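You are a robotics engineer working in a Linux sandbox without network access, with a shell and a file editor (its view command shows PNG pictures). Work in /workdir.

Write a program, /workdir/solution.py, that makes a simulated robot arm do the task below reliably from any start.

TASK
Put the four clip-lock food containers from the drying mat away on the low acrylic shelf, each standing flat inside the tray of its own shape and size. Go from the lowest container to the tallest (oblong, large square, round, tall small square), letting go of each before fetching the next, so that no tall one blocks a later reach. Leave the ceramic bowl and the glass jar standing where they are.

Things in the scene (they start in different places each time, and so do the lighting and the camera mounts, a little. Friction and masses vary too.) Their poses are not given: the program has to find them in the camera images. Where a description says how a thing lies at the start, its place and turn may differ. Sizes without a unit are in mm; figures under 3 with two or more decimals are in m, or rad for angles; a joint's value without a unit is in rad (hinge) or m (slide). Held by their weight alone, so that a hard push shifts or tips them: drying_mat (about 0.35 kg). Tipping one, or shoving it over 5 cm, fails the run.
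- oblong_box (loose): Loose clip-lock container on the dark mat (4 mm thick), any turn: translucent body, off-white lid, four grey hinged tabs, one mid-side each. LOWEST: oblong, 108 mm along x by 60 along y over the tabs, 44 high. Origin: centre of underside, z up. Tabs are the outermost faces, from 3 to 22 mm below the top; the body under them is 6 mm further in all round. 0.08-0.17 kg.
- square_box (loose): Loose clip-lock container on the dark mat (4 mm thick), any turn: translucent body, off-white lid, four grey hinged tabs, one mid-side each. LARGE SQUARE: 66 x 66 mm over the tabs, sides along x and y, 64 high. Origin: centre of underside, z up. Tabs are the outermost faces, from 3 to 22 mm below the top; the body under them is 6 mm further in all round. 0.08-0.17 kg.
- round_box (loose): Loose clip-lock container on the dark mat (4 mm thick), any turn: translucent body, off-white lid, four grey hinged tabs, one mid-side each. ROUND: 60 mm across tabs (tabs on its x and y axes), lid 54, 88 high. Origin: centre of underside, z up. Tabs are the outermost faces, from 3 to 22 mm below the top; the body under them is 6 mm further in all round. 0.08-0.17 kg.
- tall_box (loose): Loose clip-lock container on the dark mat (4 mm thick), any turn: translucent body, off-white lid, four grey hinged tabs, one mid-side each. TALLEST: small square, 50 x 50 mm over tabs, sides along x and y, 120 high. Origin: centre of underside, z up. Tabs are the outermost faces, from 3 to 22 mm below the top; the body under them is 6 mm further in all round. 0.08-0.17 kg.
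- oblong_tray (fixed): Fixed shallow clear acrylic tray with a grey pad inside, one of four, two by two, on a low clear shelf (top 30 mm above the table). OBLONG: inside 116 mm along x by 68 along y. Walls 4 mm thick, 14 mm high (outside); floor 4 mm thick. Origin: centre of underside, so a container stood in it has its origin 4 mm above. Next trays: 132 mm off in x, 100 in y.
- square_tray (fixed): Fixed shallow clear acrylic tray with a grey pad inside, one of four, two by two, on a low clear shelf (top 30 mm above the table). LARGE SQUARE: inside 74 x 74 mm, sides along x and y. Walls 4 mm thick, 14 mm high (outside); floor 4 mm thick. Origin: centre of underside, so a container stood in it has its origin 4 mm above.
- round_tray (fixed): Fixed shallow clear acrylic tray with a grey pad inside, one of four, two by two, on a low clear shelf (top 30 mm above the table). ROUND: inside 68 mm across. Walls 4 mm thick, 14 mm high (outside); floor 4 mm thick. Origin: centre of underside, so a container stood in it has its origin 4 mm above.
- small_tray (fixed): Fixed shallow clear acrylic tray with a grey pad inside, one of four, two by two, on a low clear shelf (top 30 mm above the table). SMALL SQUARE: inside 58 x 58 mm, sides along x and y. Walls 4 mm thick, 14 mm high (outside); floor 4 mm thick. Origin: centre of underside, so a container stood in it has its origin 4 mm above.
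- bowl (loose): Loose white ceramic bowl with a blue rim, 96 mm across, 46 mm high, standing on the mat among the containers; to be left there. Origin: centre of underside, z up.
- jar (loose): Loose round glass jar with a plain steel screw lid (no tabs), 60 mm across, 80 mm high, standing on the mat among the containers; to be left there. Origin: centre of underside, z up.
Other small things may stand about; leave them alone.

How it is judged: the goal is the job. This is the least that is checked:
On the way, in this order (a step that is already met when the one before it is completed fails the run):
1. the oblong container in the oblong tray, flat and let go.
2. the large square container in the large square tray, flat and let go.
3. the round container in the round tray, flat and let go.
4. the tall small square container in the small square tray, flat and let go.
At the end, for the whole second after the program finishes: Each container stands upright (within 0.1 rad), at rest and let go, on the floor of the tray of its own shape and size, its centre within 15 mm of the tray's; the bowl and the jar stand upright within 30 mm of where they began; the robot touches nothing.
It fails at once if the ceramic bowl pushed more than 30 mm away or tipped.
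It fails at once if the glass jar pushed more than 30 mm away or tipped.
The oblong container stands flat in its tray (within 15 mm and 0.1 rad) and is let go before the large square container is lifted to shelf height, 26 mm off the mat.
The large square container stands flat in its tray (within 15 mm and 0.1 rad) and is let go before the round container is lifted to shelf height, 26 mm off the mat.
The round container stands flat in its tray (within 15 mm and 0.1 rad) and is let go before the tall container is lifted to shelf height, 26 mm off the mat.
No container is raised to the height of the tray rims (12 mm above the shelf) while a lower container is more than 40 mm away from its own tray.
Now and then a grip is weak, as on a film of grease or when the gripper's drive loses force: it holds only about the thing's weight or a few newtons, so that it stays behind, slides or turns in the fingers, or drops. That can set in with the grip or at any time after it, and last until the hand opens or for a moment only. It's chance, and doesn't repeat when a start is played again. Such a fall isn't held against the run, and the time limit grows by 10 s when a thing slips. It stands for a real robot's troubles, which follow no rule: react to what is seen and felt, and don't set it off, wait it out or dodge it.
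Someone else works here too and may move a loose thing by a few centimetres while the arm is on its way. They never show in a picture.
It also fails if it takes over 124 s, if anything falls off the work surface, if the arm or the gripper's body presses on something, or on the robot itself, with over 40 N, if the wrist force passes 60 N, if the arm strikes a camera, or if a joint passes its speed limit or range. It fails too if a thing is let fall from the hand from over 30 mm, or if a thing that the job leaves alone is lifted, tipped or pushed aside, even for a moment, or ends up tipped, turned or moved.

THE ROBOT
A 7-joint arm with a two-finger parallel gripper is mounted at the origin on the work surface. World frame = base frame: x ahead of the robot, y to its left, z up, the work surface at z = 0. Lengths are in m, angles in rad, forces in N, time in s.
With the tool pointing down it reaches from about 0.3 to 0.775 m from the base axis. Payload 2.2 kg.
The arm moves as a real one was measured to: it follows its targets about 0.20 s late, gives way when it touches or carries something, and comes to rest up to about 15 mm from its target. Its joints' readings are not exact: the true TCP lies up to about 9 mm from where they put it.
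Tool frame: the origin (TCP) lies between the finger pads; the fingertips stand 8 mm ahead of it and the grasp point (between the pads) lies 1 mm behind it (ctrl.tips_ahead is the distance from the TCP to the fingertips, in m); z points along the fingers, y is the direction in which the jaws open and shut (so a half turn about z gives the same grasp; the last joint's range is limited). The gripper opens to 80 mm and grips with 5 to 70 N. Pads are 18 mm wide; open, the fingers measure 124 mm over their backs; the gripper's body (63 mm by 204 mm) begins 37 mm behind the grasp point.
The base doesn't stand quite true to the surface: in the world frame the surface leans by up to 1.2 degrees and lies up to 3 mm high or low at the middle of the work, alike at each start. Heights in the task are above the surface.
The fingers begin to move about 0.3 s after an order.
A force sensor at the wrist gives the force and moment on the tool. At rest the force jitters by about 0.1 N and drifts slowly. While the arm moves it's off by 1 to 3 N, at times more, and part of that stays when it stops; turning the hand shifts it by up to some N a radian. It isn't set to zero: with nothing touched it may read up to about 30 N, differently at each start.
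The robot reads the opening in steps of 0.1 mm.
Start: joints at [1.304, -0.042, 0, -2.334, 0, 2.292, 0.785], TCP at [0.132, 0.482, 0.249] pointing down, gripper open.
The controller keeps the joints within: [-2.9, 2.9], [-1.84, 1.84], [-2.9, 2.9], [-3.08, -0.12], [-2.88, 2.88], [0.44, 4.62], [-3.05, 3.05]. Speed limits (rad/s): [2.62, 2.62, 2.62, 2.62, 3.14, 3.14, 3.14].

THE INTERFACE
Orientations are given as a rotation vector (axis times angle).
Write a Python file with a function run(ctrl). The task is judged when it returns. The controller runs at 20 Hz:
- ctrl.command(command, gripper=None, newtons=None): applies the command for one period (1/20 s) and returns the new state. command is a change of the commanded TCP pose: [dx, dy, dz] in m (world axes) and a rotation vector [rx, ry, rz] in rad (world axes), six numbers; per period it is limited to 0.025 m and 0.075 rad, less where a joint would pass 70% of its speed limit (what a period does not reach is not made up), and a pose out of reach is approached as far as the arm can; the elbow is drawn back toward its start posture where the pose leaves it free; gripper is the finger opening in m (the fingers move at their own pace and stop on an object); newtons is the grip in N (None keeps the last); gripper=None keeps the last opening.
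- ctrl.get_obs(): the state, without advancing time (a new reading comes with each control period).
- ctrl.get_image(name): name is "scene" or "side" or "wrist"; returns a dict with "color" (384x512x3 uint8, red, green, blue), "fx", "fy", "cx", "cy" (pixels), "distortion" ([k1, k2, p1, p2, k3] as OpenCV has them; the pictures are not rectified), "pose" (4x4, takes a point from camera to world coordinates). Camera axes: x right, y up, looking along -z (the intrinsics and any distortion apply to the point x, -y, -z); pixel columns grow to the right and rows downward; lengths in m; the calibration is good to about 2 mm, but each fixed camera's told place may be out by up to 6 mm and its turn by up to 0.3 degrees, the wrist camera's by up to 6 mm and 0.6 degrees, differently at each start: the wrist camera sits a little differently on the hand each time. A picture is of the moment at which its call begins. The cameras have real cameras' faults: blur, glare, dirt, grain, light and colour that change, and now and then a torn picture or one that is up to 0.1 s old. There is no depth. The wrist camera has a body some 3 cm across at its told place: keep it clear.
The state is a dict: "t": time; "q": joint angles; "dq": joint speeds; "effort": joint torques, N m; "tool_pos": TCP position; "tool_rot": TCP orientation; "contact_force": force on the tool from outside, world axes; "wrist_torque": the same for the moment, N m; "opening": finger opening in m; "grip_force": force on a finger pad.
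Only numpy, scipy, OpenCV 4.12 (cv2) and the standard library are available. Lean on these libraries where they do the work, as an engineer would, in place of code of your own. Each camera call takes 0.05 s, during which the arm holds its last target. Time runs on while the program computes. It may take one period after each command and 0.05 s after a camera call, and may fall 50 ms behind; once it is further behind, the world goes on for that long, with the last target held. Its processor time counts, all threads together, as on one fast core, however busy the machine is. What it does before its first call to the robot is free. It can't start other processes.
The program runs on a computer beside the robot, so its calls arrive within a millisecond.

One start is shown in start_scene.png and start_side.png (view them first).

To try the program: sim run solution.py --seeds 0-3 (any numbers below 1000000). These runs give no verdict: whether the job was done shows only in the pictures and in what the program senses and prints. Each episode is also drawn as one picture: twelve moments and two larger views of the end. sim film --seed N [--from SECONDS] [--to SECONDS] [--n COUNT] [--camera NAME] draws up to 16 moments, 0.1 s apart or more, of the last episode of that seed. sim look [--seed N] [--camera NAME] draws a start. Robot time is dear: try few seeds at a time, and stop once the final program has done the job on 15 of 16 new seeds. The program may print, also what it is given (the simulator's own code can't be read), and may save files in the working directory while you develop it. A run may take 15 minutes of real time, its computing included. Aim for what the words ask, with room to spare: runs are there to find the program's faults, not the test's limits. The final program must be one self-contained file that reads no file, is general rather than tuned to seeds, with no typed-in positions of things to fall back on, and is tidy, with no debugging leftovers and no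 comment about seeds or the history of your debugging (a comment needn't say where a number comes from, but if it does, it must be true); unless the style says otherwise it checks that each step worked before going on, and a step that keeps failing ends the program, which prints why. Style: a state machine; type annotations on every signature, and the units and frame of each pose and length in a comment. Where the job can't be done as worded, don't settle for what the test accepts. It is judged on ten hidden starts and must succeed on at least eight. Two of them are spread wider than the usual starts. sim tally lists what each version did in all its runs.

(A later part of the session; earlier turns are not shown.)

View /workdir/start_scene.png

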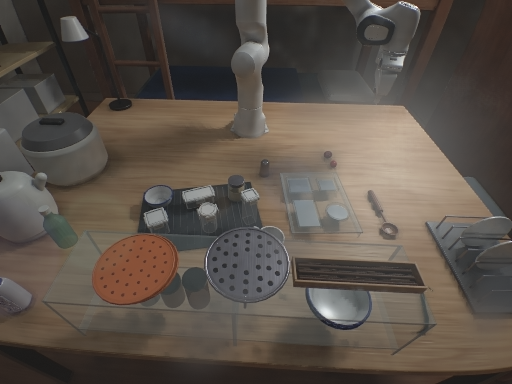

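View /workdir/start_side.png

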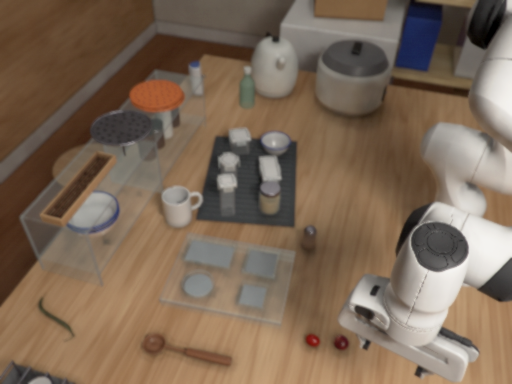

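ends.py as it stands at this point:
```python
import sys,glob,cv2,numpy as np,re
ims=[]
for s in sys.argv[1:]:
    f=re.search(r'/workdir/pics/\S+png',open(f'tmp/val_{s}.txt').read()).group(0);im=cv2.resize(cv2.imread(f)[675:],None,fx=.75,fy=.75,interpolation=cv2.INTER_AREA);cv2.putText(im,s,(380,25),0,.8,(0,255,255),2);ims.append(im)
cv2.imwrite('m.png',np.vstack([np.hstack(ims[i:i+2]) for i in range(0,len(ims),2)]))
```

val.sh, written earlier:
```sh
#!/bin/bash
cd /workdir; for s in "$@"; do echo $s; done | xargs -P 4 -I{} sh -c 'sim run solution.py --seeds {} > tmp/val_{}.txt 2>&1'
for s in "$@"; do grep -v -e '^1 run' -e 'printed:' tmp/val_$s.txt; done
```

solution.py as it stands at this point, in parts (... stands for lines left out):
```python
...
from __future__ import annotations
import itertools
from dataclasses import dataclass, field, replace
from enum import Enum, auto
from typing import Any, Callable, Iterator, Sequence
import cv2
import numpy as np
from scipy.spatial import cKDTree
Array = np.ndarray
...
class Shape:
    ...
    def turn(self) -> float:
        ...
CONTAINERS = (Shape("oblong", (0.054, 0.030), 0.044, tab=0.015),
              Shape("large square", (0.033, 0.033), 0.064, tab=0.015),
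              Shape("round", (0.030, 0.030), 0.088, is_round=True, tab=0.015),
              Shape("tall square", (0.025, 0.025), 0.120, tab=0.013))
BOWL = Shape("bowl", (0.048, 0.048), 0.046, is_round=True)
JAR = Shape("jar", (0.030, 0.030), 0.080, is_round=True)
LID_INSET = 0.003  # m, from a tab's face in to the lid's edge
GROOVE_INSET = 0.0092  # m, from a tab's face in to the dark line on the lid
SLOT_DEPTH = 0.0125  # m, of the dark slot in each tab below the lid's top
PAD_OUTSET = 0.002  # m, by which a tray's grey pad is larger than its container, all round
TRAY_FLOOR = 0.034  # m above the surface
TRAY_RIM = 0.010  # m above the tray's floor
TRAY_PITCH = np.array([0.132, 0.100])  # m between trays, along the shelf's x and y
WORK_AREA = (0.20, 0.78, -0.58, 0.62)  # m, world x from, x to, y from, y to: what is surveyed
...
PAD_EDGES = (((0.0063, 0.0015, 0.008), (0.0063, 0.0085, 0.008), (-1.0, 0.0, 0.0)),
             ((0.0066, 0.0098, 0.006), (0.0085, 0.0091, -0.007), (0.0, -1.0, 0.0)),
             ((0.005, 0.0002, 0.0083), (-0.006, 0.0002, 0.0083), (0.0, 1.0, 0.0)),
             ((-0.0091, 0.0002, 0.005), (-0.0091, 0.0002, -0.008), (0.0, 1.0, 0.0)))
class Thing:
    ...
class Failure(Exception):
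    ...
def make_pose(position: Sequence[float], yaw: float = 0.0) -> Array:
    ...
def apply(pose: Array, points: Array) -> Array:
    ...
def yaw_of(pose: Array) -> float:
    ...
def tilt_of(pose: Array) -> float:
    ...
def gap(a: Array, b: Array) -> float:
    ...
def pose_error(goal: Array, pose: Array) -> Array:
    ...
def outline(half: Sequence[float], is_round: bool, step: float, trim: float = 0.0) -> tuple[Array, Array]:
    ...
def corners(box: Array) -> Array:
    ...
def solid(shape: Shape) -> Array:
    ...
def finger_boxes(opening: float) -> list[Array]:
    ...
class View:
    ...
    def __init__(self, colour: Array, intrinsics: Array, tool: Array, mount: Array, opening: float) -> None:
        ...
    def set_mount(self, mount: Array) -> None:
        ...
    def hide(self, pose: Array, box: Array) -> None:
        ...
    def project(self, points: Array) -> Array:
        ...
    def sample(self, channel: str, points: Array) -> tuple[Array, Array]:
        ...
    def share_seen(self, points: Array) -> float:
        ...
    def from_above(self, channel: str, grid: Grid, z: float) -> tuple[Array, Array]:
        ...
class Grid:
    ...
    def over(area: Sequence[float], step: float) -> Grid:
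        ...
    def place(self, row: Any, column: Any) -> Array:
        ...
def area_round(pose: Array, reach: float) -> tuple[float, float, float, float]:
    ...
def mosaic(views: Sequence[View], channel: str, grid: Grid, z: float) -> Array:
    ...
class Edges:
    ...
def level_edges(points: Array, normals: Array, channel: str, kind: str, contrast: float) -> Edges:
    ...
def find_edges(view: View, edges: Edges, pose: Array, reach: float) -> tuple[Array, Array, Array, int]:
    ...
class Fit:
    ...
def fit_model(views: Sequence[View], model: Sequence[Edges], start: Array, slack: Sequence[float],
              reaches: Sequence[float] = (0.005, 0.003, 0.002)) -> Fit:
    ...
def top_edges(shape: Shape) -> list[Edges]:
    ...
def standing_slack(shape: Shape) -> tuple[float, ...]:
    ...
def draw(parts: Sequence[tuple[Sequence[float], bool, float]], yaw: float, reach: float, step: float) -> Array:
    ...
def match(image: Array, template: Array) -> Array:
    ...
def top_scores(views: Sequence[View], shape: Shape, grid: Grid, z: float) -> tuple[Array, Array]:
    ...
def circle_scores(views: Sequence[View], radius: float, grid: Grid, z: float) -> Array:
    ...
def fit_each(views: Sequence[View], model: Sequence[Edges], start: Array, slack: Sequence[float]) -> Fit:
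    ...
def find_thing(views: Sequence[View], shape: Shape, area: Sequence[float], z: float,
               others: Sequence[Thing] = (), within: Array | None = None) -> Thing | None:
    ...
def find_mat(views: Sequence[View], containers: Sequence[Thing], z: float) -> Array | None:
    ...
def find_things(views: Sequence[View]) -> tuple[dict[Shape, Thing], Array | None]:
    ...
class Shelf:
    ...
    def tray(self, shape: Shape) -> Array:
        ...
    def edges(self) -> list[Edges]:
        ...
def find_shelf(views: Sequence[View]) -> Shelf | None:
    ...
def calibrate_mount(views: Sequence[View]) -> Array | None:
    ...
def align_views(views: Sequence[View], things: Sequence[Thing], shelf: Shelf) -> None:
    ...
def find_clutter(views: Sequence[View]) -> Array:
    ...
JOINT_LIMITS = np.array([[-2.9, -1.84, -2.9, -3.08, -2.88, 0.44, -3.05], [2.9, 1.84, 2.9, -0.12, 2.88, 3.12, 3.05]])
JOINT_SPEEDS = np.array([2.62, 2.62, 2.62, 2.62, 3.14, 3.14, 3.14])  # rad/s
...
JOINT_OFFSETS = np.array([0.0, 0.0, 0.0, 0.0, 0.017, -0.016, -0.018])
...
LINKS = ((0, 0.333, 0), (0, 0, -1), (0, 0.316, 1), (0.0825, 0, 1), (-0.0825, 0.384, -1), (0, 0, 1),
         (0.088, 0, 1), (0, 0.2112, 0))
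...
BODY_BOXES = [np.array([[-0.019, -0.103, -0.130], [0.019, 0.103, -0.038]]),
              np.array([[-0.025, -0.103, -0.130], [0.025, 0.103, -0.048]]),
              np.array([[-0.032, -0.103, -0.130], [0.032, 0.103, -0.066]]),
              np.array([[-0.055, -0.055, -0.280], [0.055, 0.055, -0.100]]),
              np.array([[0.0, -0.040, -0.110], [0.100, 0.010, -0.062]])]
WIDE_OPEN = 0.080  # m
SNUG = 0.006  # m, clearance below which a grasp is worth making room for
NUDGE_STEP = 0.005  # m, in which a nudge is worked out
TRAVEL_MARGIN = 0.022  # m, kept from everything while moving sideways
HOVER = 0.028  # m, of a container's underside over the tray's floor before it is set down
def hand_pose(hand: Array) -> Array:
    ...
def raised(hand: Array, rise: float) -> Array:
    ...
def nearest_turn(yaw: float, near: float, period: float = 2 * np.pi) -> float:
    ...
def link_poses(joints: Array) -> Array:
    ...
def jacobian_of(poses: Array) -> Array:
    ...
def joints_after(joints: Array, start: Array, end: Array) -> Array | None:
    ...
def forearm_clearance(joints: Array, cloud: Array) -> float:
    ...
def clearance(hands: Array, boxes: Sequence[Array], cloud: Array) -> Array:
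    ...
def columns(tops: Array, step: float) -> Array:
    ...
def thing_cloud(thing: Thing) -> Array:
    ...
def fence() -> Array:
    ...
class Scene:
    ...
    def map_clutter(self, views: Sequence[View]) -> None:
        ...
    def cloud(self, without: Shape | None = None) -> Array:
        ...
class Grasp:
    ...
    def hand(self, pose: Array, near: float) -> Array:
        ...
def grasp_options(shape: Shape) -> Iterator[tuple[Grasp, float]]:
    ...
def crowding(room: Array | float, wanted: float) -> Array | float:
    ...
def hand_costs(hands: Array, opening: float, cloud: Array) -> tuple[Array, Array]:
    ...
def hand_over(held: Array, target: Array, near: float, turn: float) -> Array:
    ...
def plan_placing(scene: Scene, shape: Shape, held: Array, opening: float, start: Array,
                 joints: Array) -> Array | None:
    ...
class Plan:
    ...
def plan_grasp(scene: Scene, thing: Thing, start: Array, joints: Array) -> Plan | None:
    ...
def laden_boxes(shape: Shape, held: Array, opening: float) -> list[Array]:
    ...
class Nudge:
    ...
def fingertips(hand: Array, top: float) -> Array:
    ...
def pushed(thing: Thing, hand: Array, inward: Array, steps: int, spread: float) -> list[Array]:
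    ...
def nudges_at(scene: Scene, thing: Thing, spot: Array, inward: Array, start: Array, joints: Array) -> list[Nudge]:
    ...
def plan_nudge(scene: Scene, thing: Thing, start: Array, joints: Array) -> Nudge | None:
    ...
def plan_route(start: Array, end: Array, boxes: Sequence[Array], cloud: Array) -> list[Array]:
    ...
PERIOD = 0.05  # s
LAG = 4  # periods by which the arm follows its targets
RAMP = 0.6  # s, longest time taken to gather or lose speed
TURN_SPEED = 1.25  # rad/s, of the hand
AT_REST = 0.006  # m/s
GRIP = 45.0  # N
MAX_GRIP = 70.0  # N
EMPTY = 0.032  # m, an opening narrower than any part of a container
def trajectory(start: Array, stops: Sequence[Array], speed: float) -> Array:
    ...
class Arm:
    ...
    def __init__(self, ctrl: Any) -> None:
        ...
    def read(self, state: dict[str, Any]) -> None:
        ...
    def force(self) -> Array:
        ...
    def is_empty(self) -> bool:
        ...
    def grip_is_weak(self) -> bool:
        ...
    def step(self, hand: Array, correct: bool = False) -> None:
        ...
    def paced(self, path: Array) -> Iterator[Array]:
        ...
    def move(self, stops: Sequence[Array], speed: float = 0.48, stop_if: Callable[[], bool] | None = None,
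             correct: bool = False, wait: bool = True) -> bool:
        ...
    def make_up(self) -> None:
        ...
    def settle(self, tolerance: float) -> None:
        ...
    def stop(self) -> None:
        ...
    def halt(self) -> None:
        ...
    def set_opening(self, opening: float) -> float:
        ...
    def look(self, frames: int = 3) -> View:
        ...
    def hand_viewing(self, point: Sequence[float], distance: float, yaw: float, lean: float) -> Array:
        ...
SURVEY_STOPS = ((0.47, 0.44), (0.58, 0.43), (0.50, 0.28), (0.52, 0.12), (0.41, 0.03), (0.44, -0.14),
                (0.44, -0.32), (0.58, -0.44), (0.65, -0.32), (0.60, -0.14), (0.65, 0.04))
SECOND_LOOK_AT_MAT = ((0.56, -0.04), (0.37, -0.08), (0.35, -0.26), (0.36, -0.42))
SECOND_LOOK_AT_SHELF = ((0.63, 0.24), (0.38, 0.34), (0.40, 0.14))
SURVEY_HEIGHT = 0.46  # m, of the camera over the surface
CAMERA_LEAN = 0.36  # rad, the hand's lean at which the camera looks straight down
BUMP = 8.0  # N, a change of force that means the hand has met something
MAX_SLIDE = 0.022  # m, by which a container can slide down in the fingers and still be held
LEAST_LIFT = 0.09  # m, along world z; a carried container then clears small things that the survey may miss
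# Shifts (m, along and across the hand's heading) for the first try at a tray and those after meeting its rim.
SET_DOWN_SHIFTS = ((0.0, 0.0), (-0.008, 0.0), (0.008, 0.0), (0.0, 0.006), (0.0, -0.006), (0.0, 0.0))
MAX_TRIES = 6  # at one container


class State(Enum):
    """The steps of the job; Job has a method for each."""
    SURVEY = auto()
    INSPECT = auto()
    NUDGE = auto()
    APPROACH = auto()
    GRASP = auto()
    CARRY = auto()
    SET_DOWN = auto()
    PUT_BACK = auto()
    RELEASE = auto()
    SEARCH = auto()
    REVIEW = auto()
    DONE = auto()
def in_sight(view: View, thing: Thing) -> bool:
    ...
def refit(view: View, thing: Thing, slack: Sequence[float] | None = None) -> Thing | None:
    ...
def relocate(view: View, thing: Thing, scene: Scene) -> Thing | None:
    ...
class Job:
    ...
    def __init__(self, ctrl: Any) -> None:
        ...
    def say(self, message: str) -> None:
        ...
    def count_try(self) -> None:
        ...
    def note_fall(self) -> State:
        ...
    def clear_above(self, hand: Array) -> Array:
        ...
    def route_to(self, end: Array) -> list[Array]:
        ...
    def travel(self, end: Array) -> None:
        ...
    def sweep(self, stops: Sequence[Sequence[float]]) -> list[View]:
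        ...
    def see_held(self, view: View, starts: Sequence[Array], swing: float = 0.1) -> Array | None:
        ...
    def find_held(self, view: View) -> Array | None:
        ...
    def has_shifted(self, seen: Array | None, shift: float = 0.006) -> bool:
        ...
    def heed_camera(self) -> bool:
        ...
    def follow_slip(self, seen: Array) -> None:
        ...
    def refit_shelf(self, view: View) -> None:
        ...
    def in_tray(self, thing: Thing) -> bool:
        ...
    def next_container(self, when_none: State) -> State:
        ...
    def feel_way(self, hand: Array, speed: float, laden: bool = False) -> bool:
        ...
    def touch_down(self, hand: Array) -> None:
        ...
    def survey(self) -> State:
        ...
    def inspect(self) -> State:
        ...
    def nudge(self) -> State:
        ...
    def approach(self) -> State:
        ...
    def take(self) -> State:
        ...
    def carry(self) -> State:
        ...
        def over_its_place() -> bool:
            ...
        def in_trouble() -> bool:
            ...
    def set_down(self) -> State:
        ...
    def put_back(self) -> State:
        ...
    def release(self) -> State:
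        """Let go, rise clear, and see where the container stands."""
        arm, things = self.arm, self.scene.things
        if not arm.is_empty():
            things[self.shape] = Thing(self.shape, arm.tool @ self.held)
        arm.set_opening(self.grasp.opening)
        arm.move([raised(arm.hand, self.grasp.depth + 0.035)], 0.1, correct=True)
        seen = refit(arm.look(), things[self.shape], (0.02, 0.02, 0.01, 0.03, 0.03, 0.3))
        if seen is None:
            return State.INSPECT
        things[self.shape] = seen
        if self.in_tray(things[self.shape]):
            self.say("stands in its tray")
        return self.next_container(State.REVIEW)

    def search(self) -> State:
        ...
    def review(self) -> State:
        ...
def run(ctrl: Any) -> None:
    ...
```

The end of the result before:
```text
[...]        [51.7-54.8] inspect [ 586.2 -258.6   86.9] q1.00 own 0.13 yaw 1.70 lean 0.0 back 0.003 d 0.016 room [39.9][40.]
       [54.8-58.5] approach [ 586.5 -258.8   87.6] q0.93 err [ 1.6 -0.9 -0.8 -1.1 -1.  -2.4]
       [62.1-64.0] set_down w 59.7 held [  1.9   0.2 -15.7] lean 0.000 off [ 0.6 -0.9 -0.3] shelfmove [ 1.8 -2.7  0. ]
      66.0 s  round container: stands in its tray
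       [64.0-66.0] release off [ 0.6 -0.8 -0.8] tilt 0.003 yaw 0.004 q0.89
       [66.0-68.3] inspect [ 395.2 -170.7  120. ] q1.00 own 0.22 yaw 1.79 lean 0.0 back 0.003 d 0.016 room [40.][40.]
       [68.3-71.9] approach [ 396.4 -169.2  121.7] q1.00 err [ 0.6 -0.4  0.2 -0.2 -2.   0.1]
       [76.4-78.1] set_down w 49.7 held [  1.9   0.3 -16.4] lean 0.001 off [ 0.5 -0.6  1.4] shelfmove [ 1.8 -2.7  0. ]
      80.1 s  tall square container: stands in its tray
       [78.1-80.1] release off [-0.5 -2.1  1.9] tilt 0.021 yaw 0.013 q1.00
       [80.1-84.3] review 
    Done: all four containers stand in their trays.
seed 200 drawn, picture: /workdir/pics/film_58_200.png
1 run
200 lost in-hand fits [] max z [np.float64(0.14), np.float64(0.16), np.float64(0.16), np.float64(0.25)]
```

```bash
cd /workdir && sed -i 's/^MAX_TRIES = 6/MAX_TRIES = 8/' parts/e_task.py; cat parts/*.py > solution.py; awk 'length>120' solution.py; md5sum solution.py; ./val.sh 300 301 302 303 | grep -v -e 'stands in its' -e drawn
```

```text
4bf448fffc8294b7263a22fd37011bca  solution.py
seed 300: ran (90.28 s, 2.33 s of it while the program computed)
  peaks (forces smoothed over 0.04 s; joint_speed as a share of its limit): {'wrist_N': 5.17, 'joint_speed': 0.53}
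      61.2 s  round container: slips as it is lifted
    Done: all four containers stand in their trays.
seed 301: ran (84.01 s, 2.46 s of it while the program computed)
  peaks (forces smoothed over 0.04 s; joint_speed as a share of its limit): {'wrist_N': 5.42, 'joint_speed': 0.52}
    Done: all four containers stand in their trays.
seed 302: ran (88.43 s, 2.38 s of it while the program computed)
  peaks (forces smoothed over 0.04 s; joint_speed as a share of its limit): {'wrist_N': 5.15, 'joint_speed': 0.46}
      74.6 s  tall square container: slips as it is lifted
    Done: all four containers stand in their trays.
seed 303: ran (97.08 s, 3.43 s of it while the program computed)
  peaks (forces smoothed over 0.04 s; joint_speed as a share of its limit): {'wrist_N': 7.36, 'joint_speed': 0.56}
      22.3 s  oblong container: hemmed in; nudging it clear
      65.7 s  round container: slips as it is lifted
      67.8 s  round container: slips as it is lifted
    Done: all four containers stand in their trays.
```

```bash
cd /workdir && ./val.sh 304 305 306 307 | grep -v -e 'stands in its' -e drawn; python3 ends.py 300 301 302 303 304 305 306 307
```

View /workdir/m.png

```text
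seed 304: ran (85.3 s, 2.35 s of it while the program computed)
  peaks (forces smoothed over 0.04 s; joint_speed as a share of its limit): {'wrist_N': 4.98, 'joint_speed': 0.52}
      29.7 s  oblong container: has shifted in the fingers
    Done: all four containers stand in their trays.
seed 305: ran (86.3 s, 2.1 s of it while the program computed)
  peaks (forces smoothed over 0.04 s; joint_speed as a share of its limit): {'wrist_N': 5.69, 'joint_speed': 0.46}
    Done: all four containers stand in their trays.
seed 306: ran (80.78 s, 2.28 s of it while the program computed)
  peaks (forces smoothed over 0.04 s; joint_speed as a share of its limit): {'wrist_N': 8.06, 'joint_speed': 0.49}
    Done: all four containers stand in their trays.
seed 307: ran (95.49 s, 3.79 s of it while the program computed)
  peaks (forces smoothed over 0.04 s; joint_speed as a share of its limit): {'wrist_N': 5.85, 'joint_speed': 0.52}
      21.9 s  oblong container: hemmed in; nudging it clear
    Done: all four containers stand in their trays.
```

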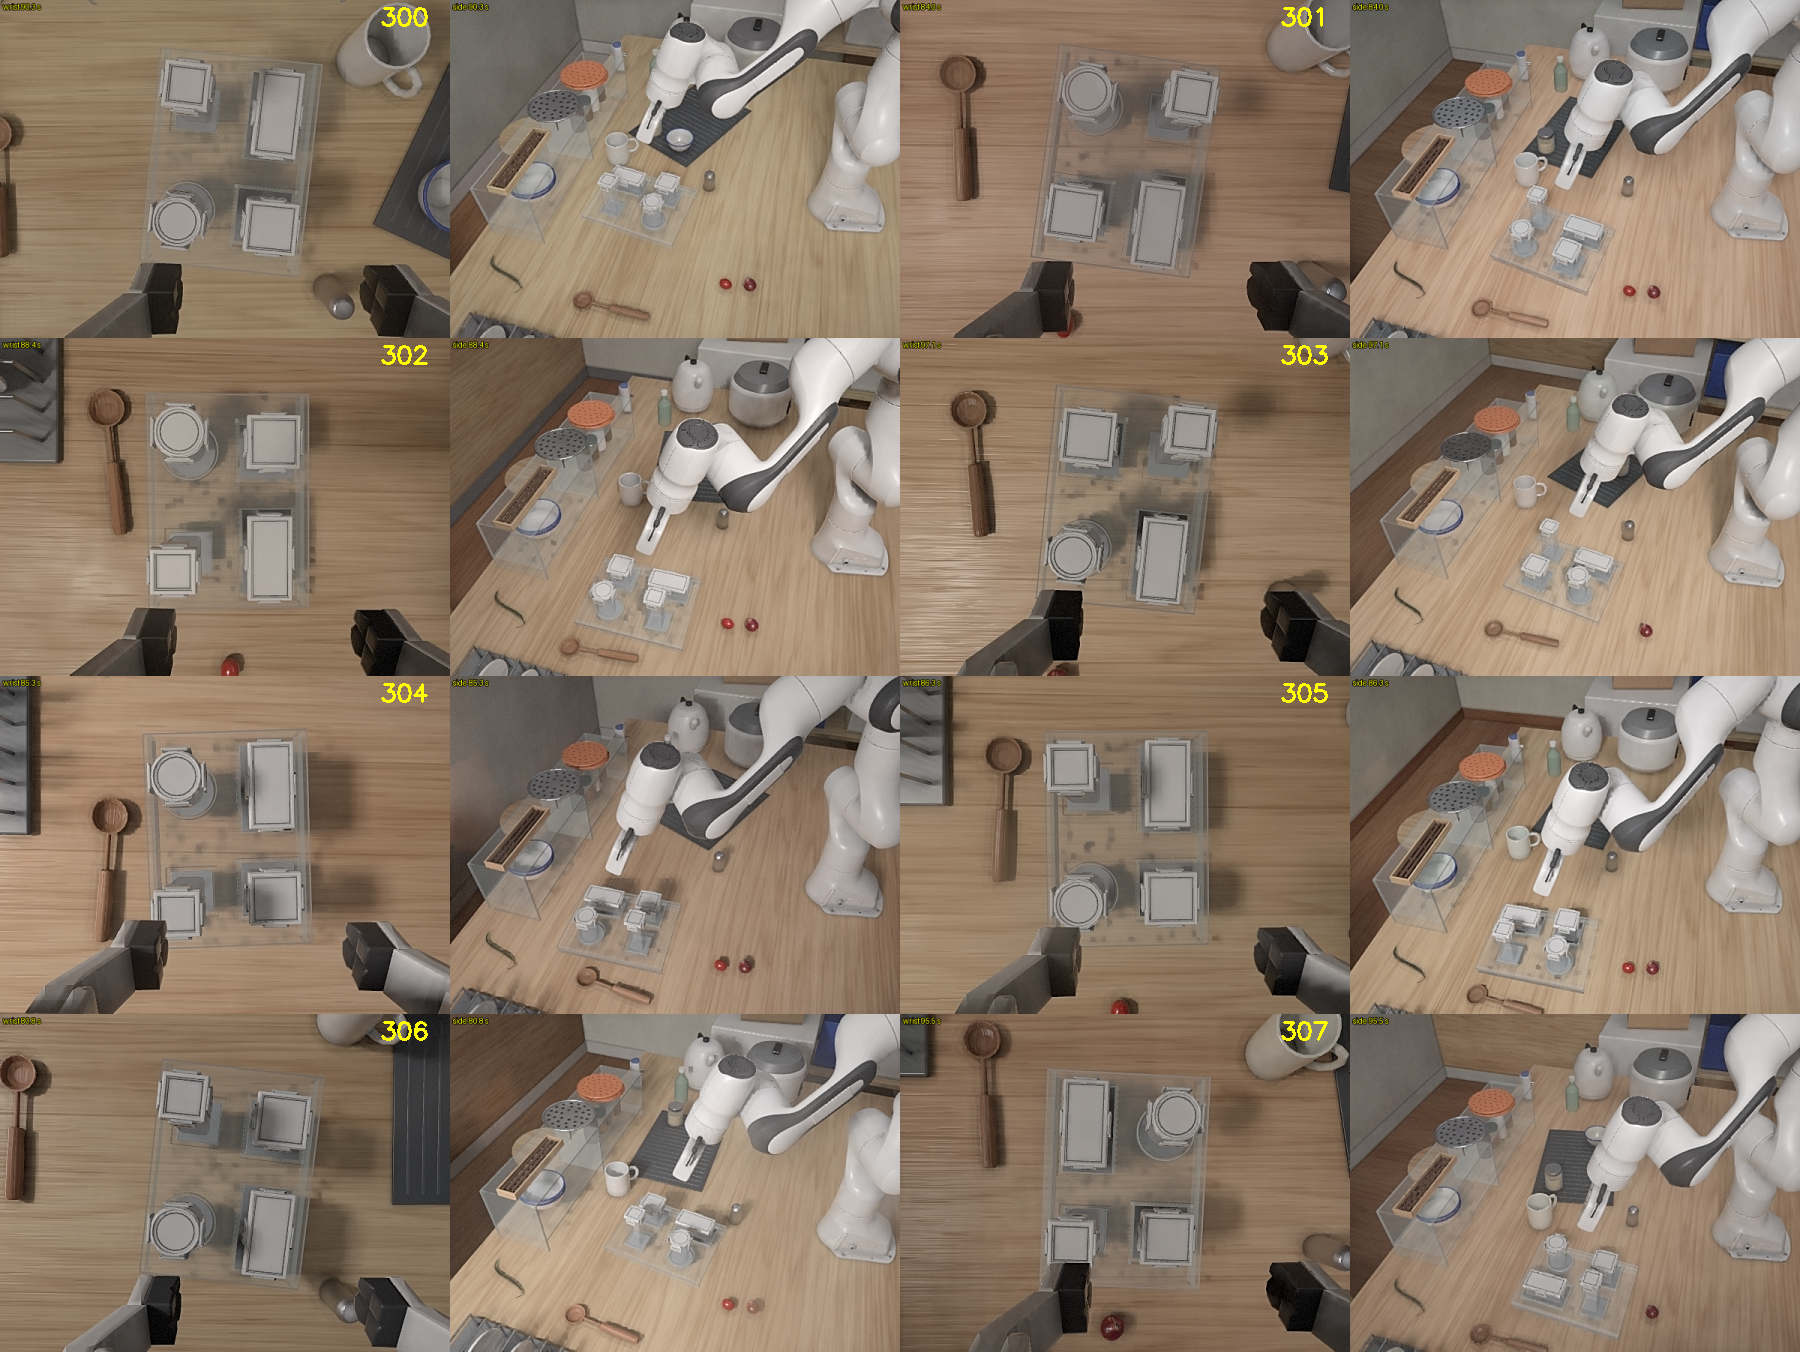

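```bash
cd /workdir && ./val.sh 308 309 310 311 | grep -v -e 'stands in its' -e drawn
```

```text
seed 308: ran (84.39 s, 2.74 s of it while the program computed)
  peaks (forces smoothed over 0.04 s; joint_speed as a share of its limit): {'wrist_N': 4.72, 'joint_speed': 0.46}
      29.7 s  oblong container: has shifted in the fingers
    Done: all four containers stand in their trays.
seed 309: ran (83.96 s, 2.06 s of it while the program computed)
  peaks (forces smoothed over 0.04 s; joint_speed as a share of its limit): {'wrist_N': 6.12, 'joint_speed': 0.46}
    Done: all four containers stand in their trays.
seed 310: ran (90.69 s, 3.54 s of it while the program computed)
  peaks (forces smoothed over 0.04 s; joint_speed as a share of its limit): {'wrist_N': 5.67, 'joint_speed': 0.59}
      22.0 s  oblong container: hemmed in; nudging it clear
    Done: all four containers stand in their trays.
seed 311: ran (85.08 s, 2.28 s of it while the program computed)
  peaks (forces smoothed over 0.04 s; joint_speed as a share of its limit): {'wrist_N': 5.25, 'joint_speed': 0.52}
    Done: all four containers stand in their trays.
```

```bash
cd /workdir && ./val.sh 312 313 314 315 | grep -v -e 'stands in its' -e drawn; python3 ends.py 308 309 310 311 312 313 314 315; sim tally | tail -3; md5sum solution.py
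```

View /workdir/m.png

```text
seed 312: ran (95.87 s, 4.07 s of it while the program computed)
  peaks (forces smoothed over 0.04 s; joint_speed as a share of its limit): {'wrist_N': 8.23, 'joint_speed': 0.52}
      21.6 s  oblong container: hemmed in; nudging it clear
    Done: all four containers stand in their trays.
seed 313: ran (86.18 s, 2.23 s of it while the program computed)
  peaks (forces smoothed over 0.04 s; joint_speed as a share of its limit): {'wrist_N': 5.55, 'joint_speed': 0.48}
      26.2 s  oblong container: slips as it is lifted
      28.3 s  oblong container: slips as it is lifted
    Done: all four containers stand in their trays.
seed 314: ran (81.67 s, 2.32 s of it while the program computed)
  peaks (forces smoothed over 0.04 s; joint_speed as a share of its limit): {'wrist_N': 6.49, 'joint_speed': 0.48}
    Done: all four containers stand in their trays.
seed 315: ran (83.78 s, 2.23 s of it while the program computed)
  peaks (forces smoothed over 0.04 s; joint_speed as a share of its limit): {'wrist_N': 5.68, 'joint_speed': 0.46}
    Done: all four containers stand in their trays.
version 34, solution.py: 4 runs, on seeds 200-203; peak wrist force 7 N, highest fall 0 mm, largest shift of a thing to be left alone 0 mm
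version 35, tmp/dev_200.py: 1 runs, on seeds 200; peak wrist force 5 N, highest fall 0 mm, largest shift of a thing to be left alone 0 mm
version 36, solution.py as it stands: 16 runs, on seeds 300-315; peak wrist force 8 N, highest fall 0 mm, largest shift of a thing to be left alone 0 mm
4bf448fffc8294b7263a22fd37011bca  solution.py
```

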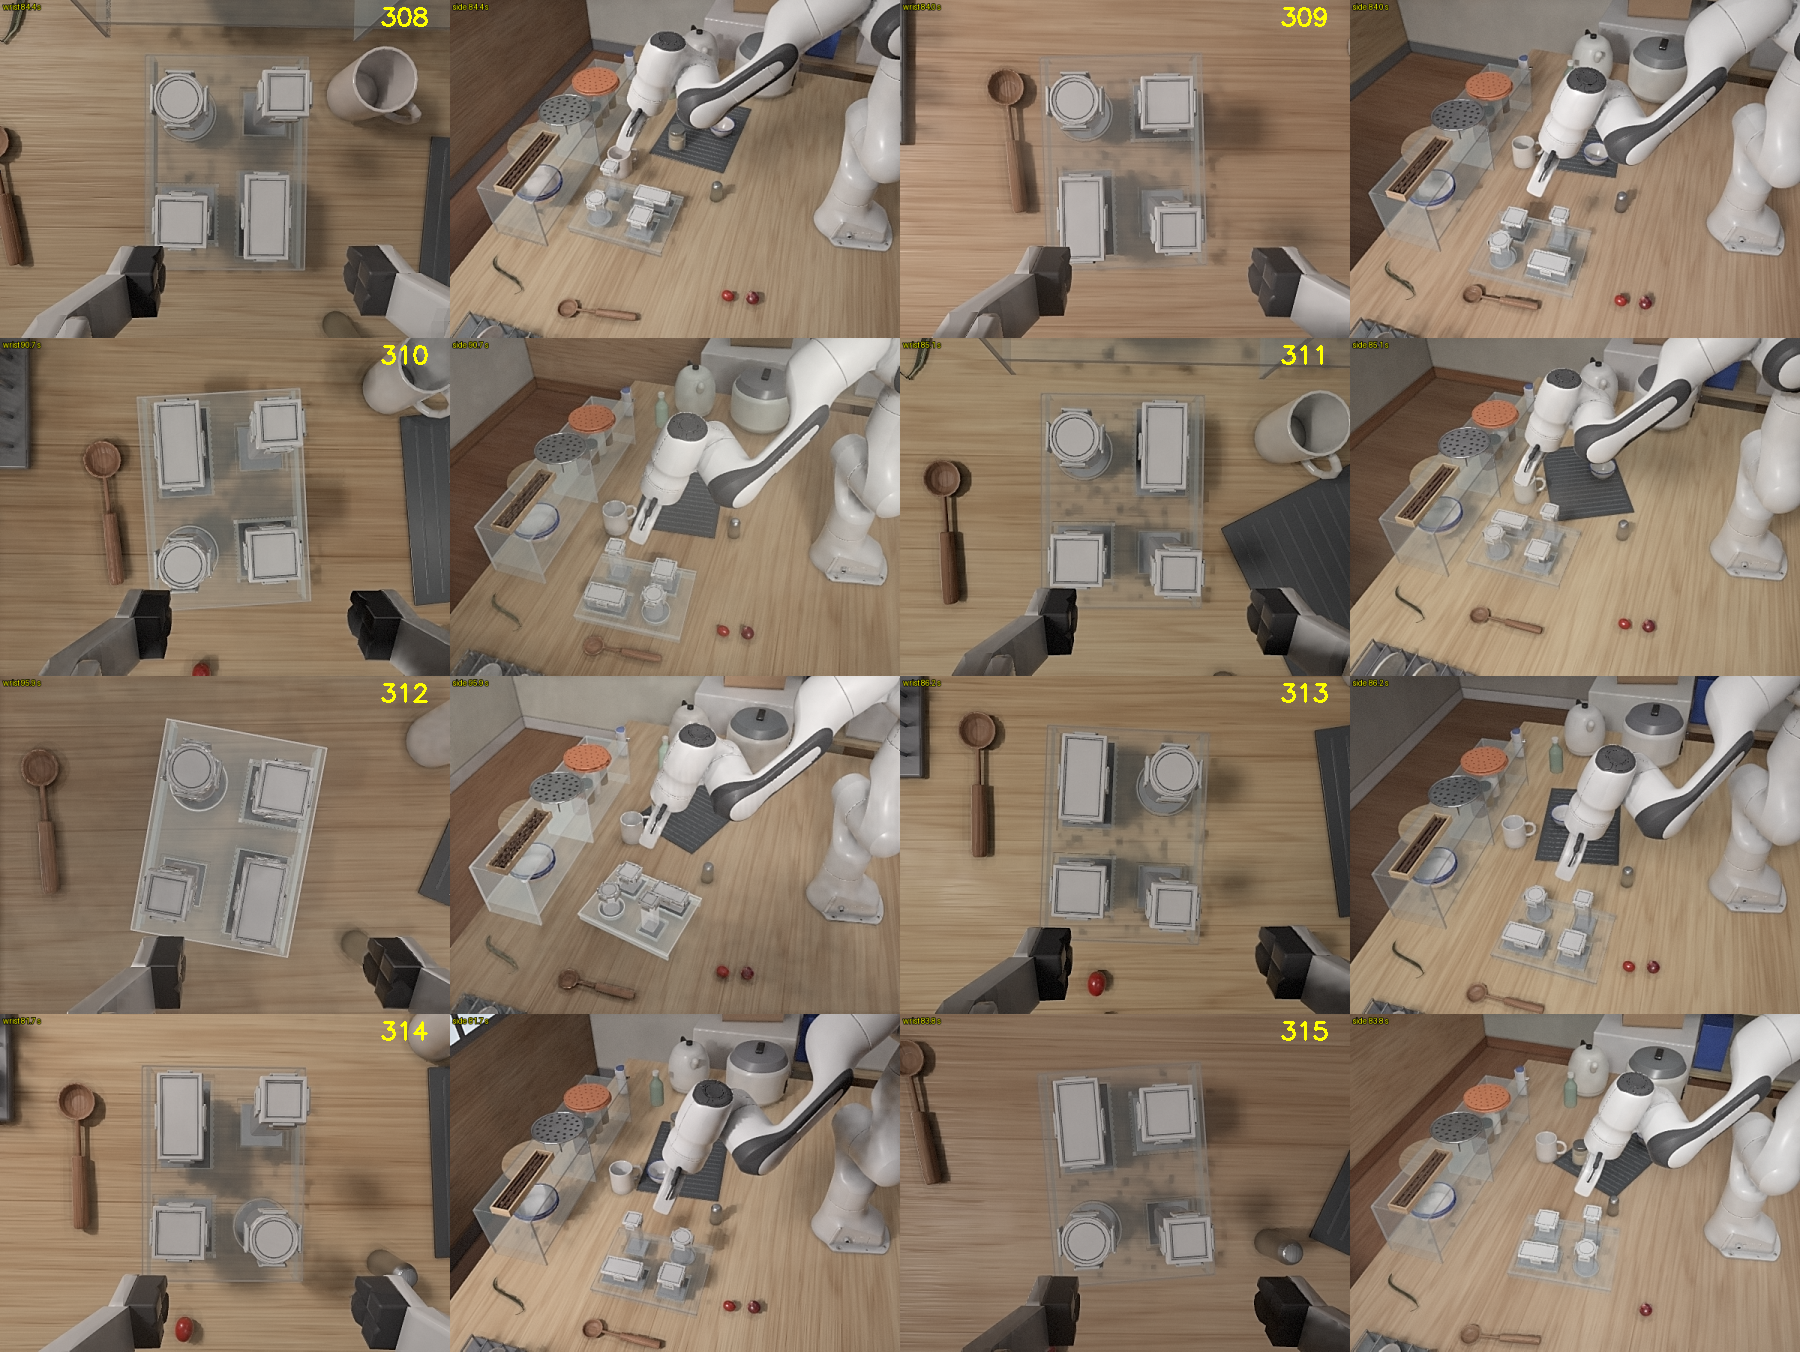

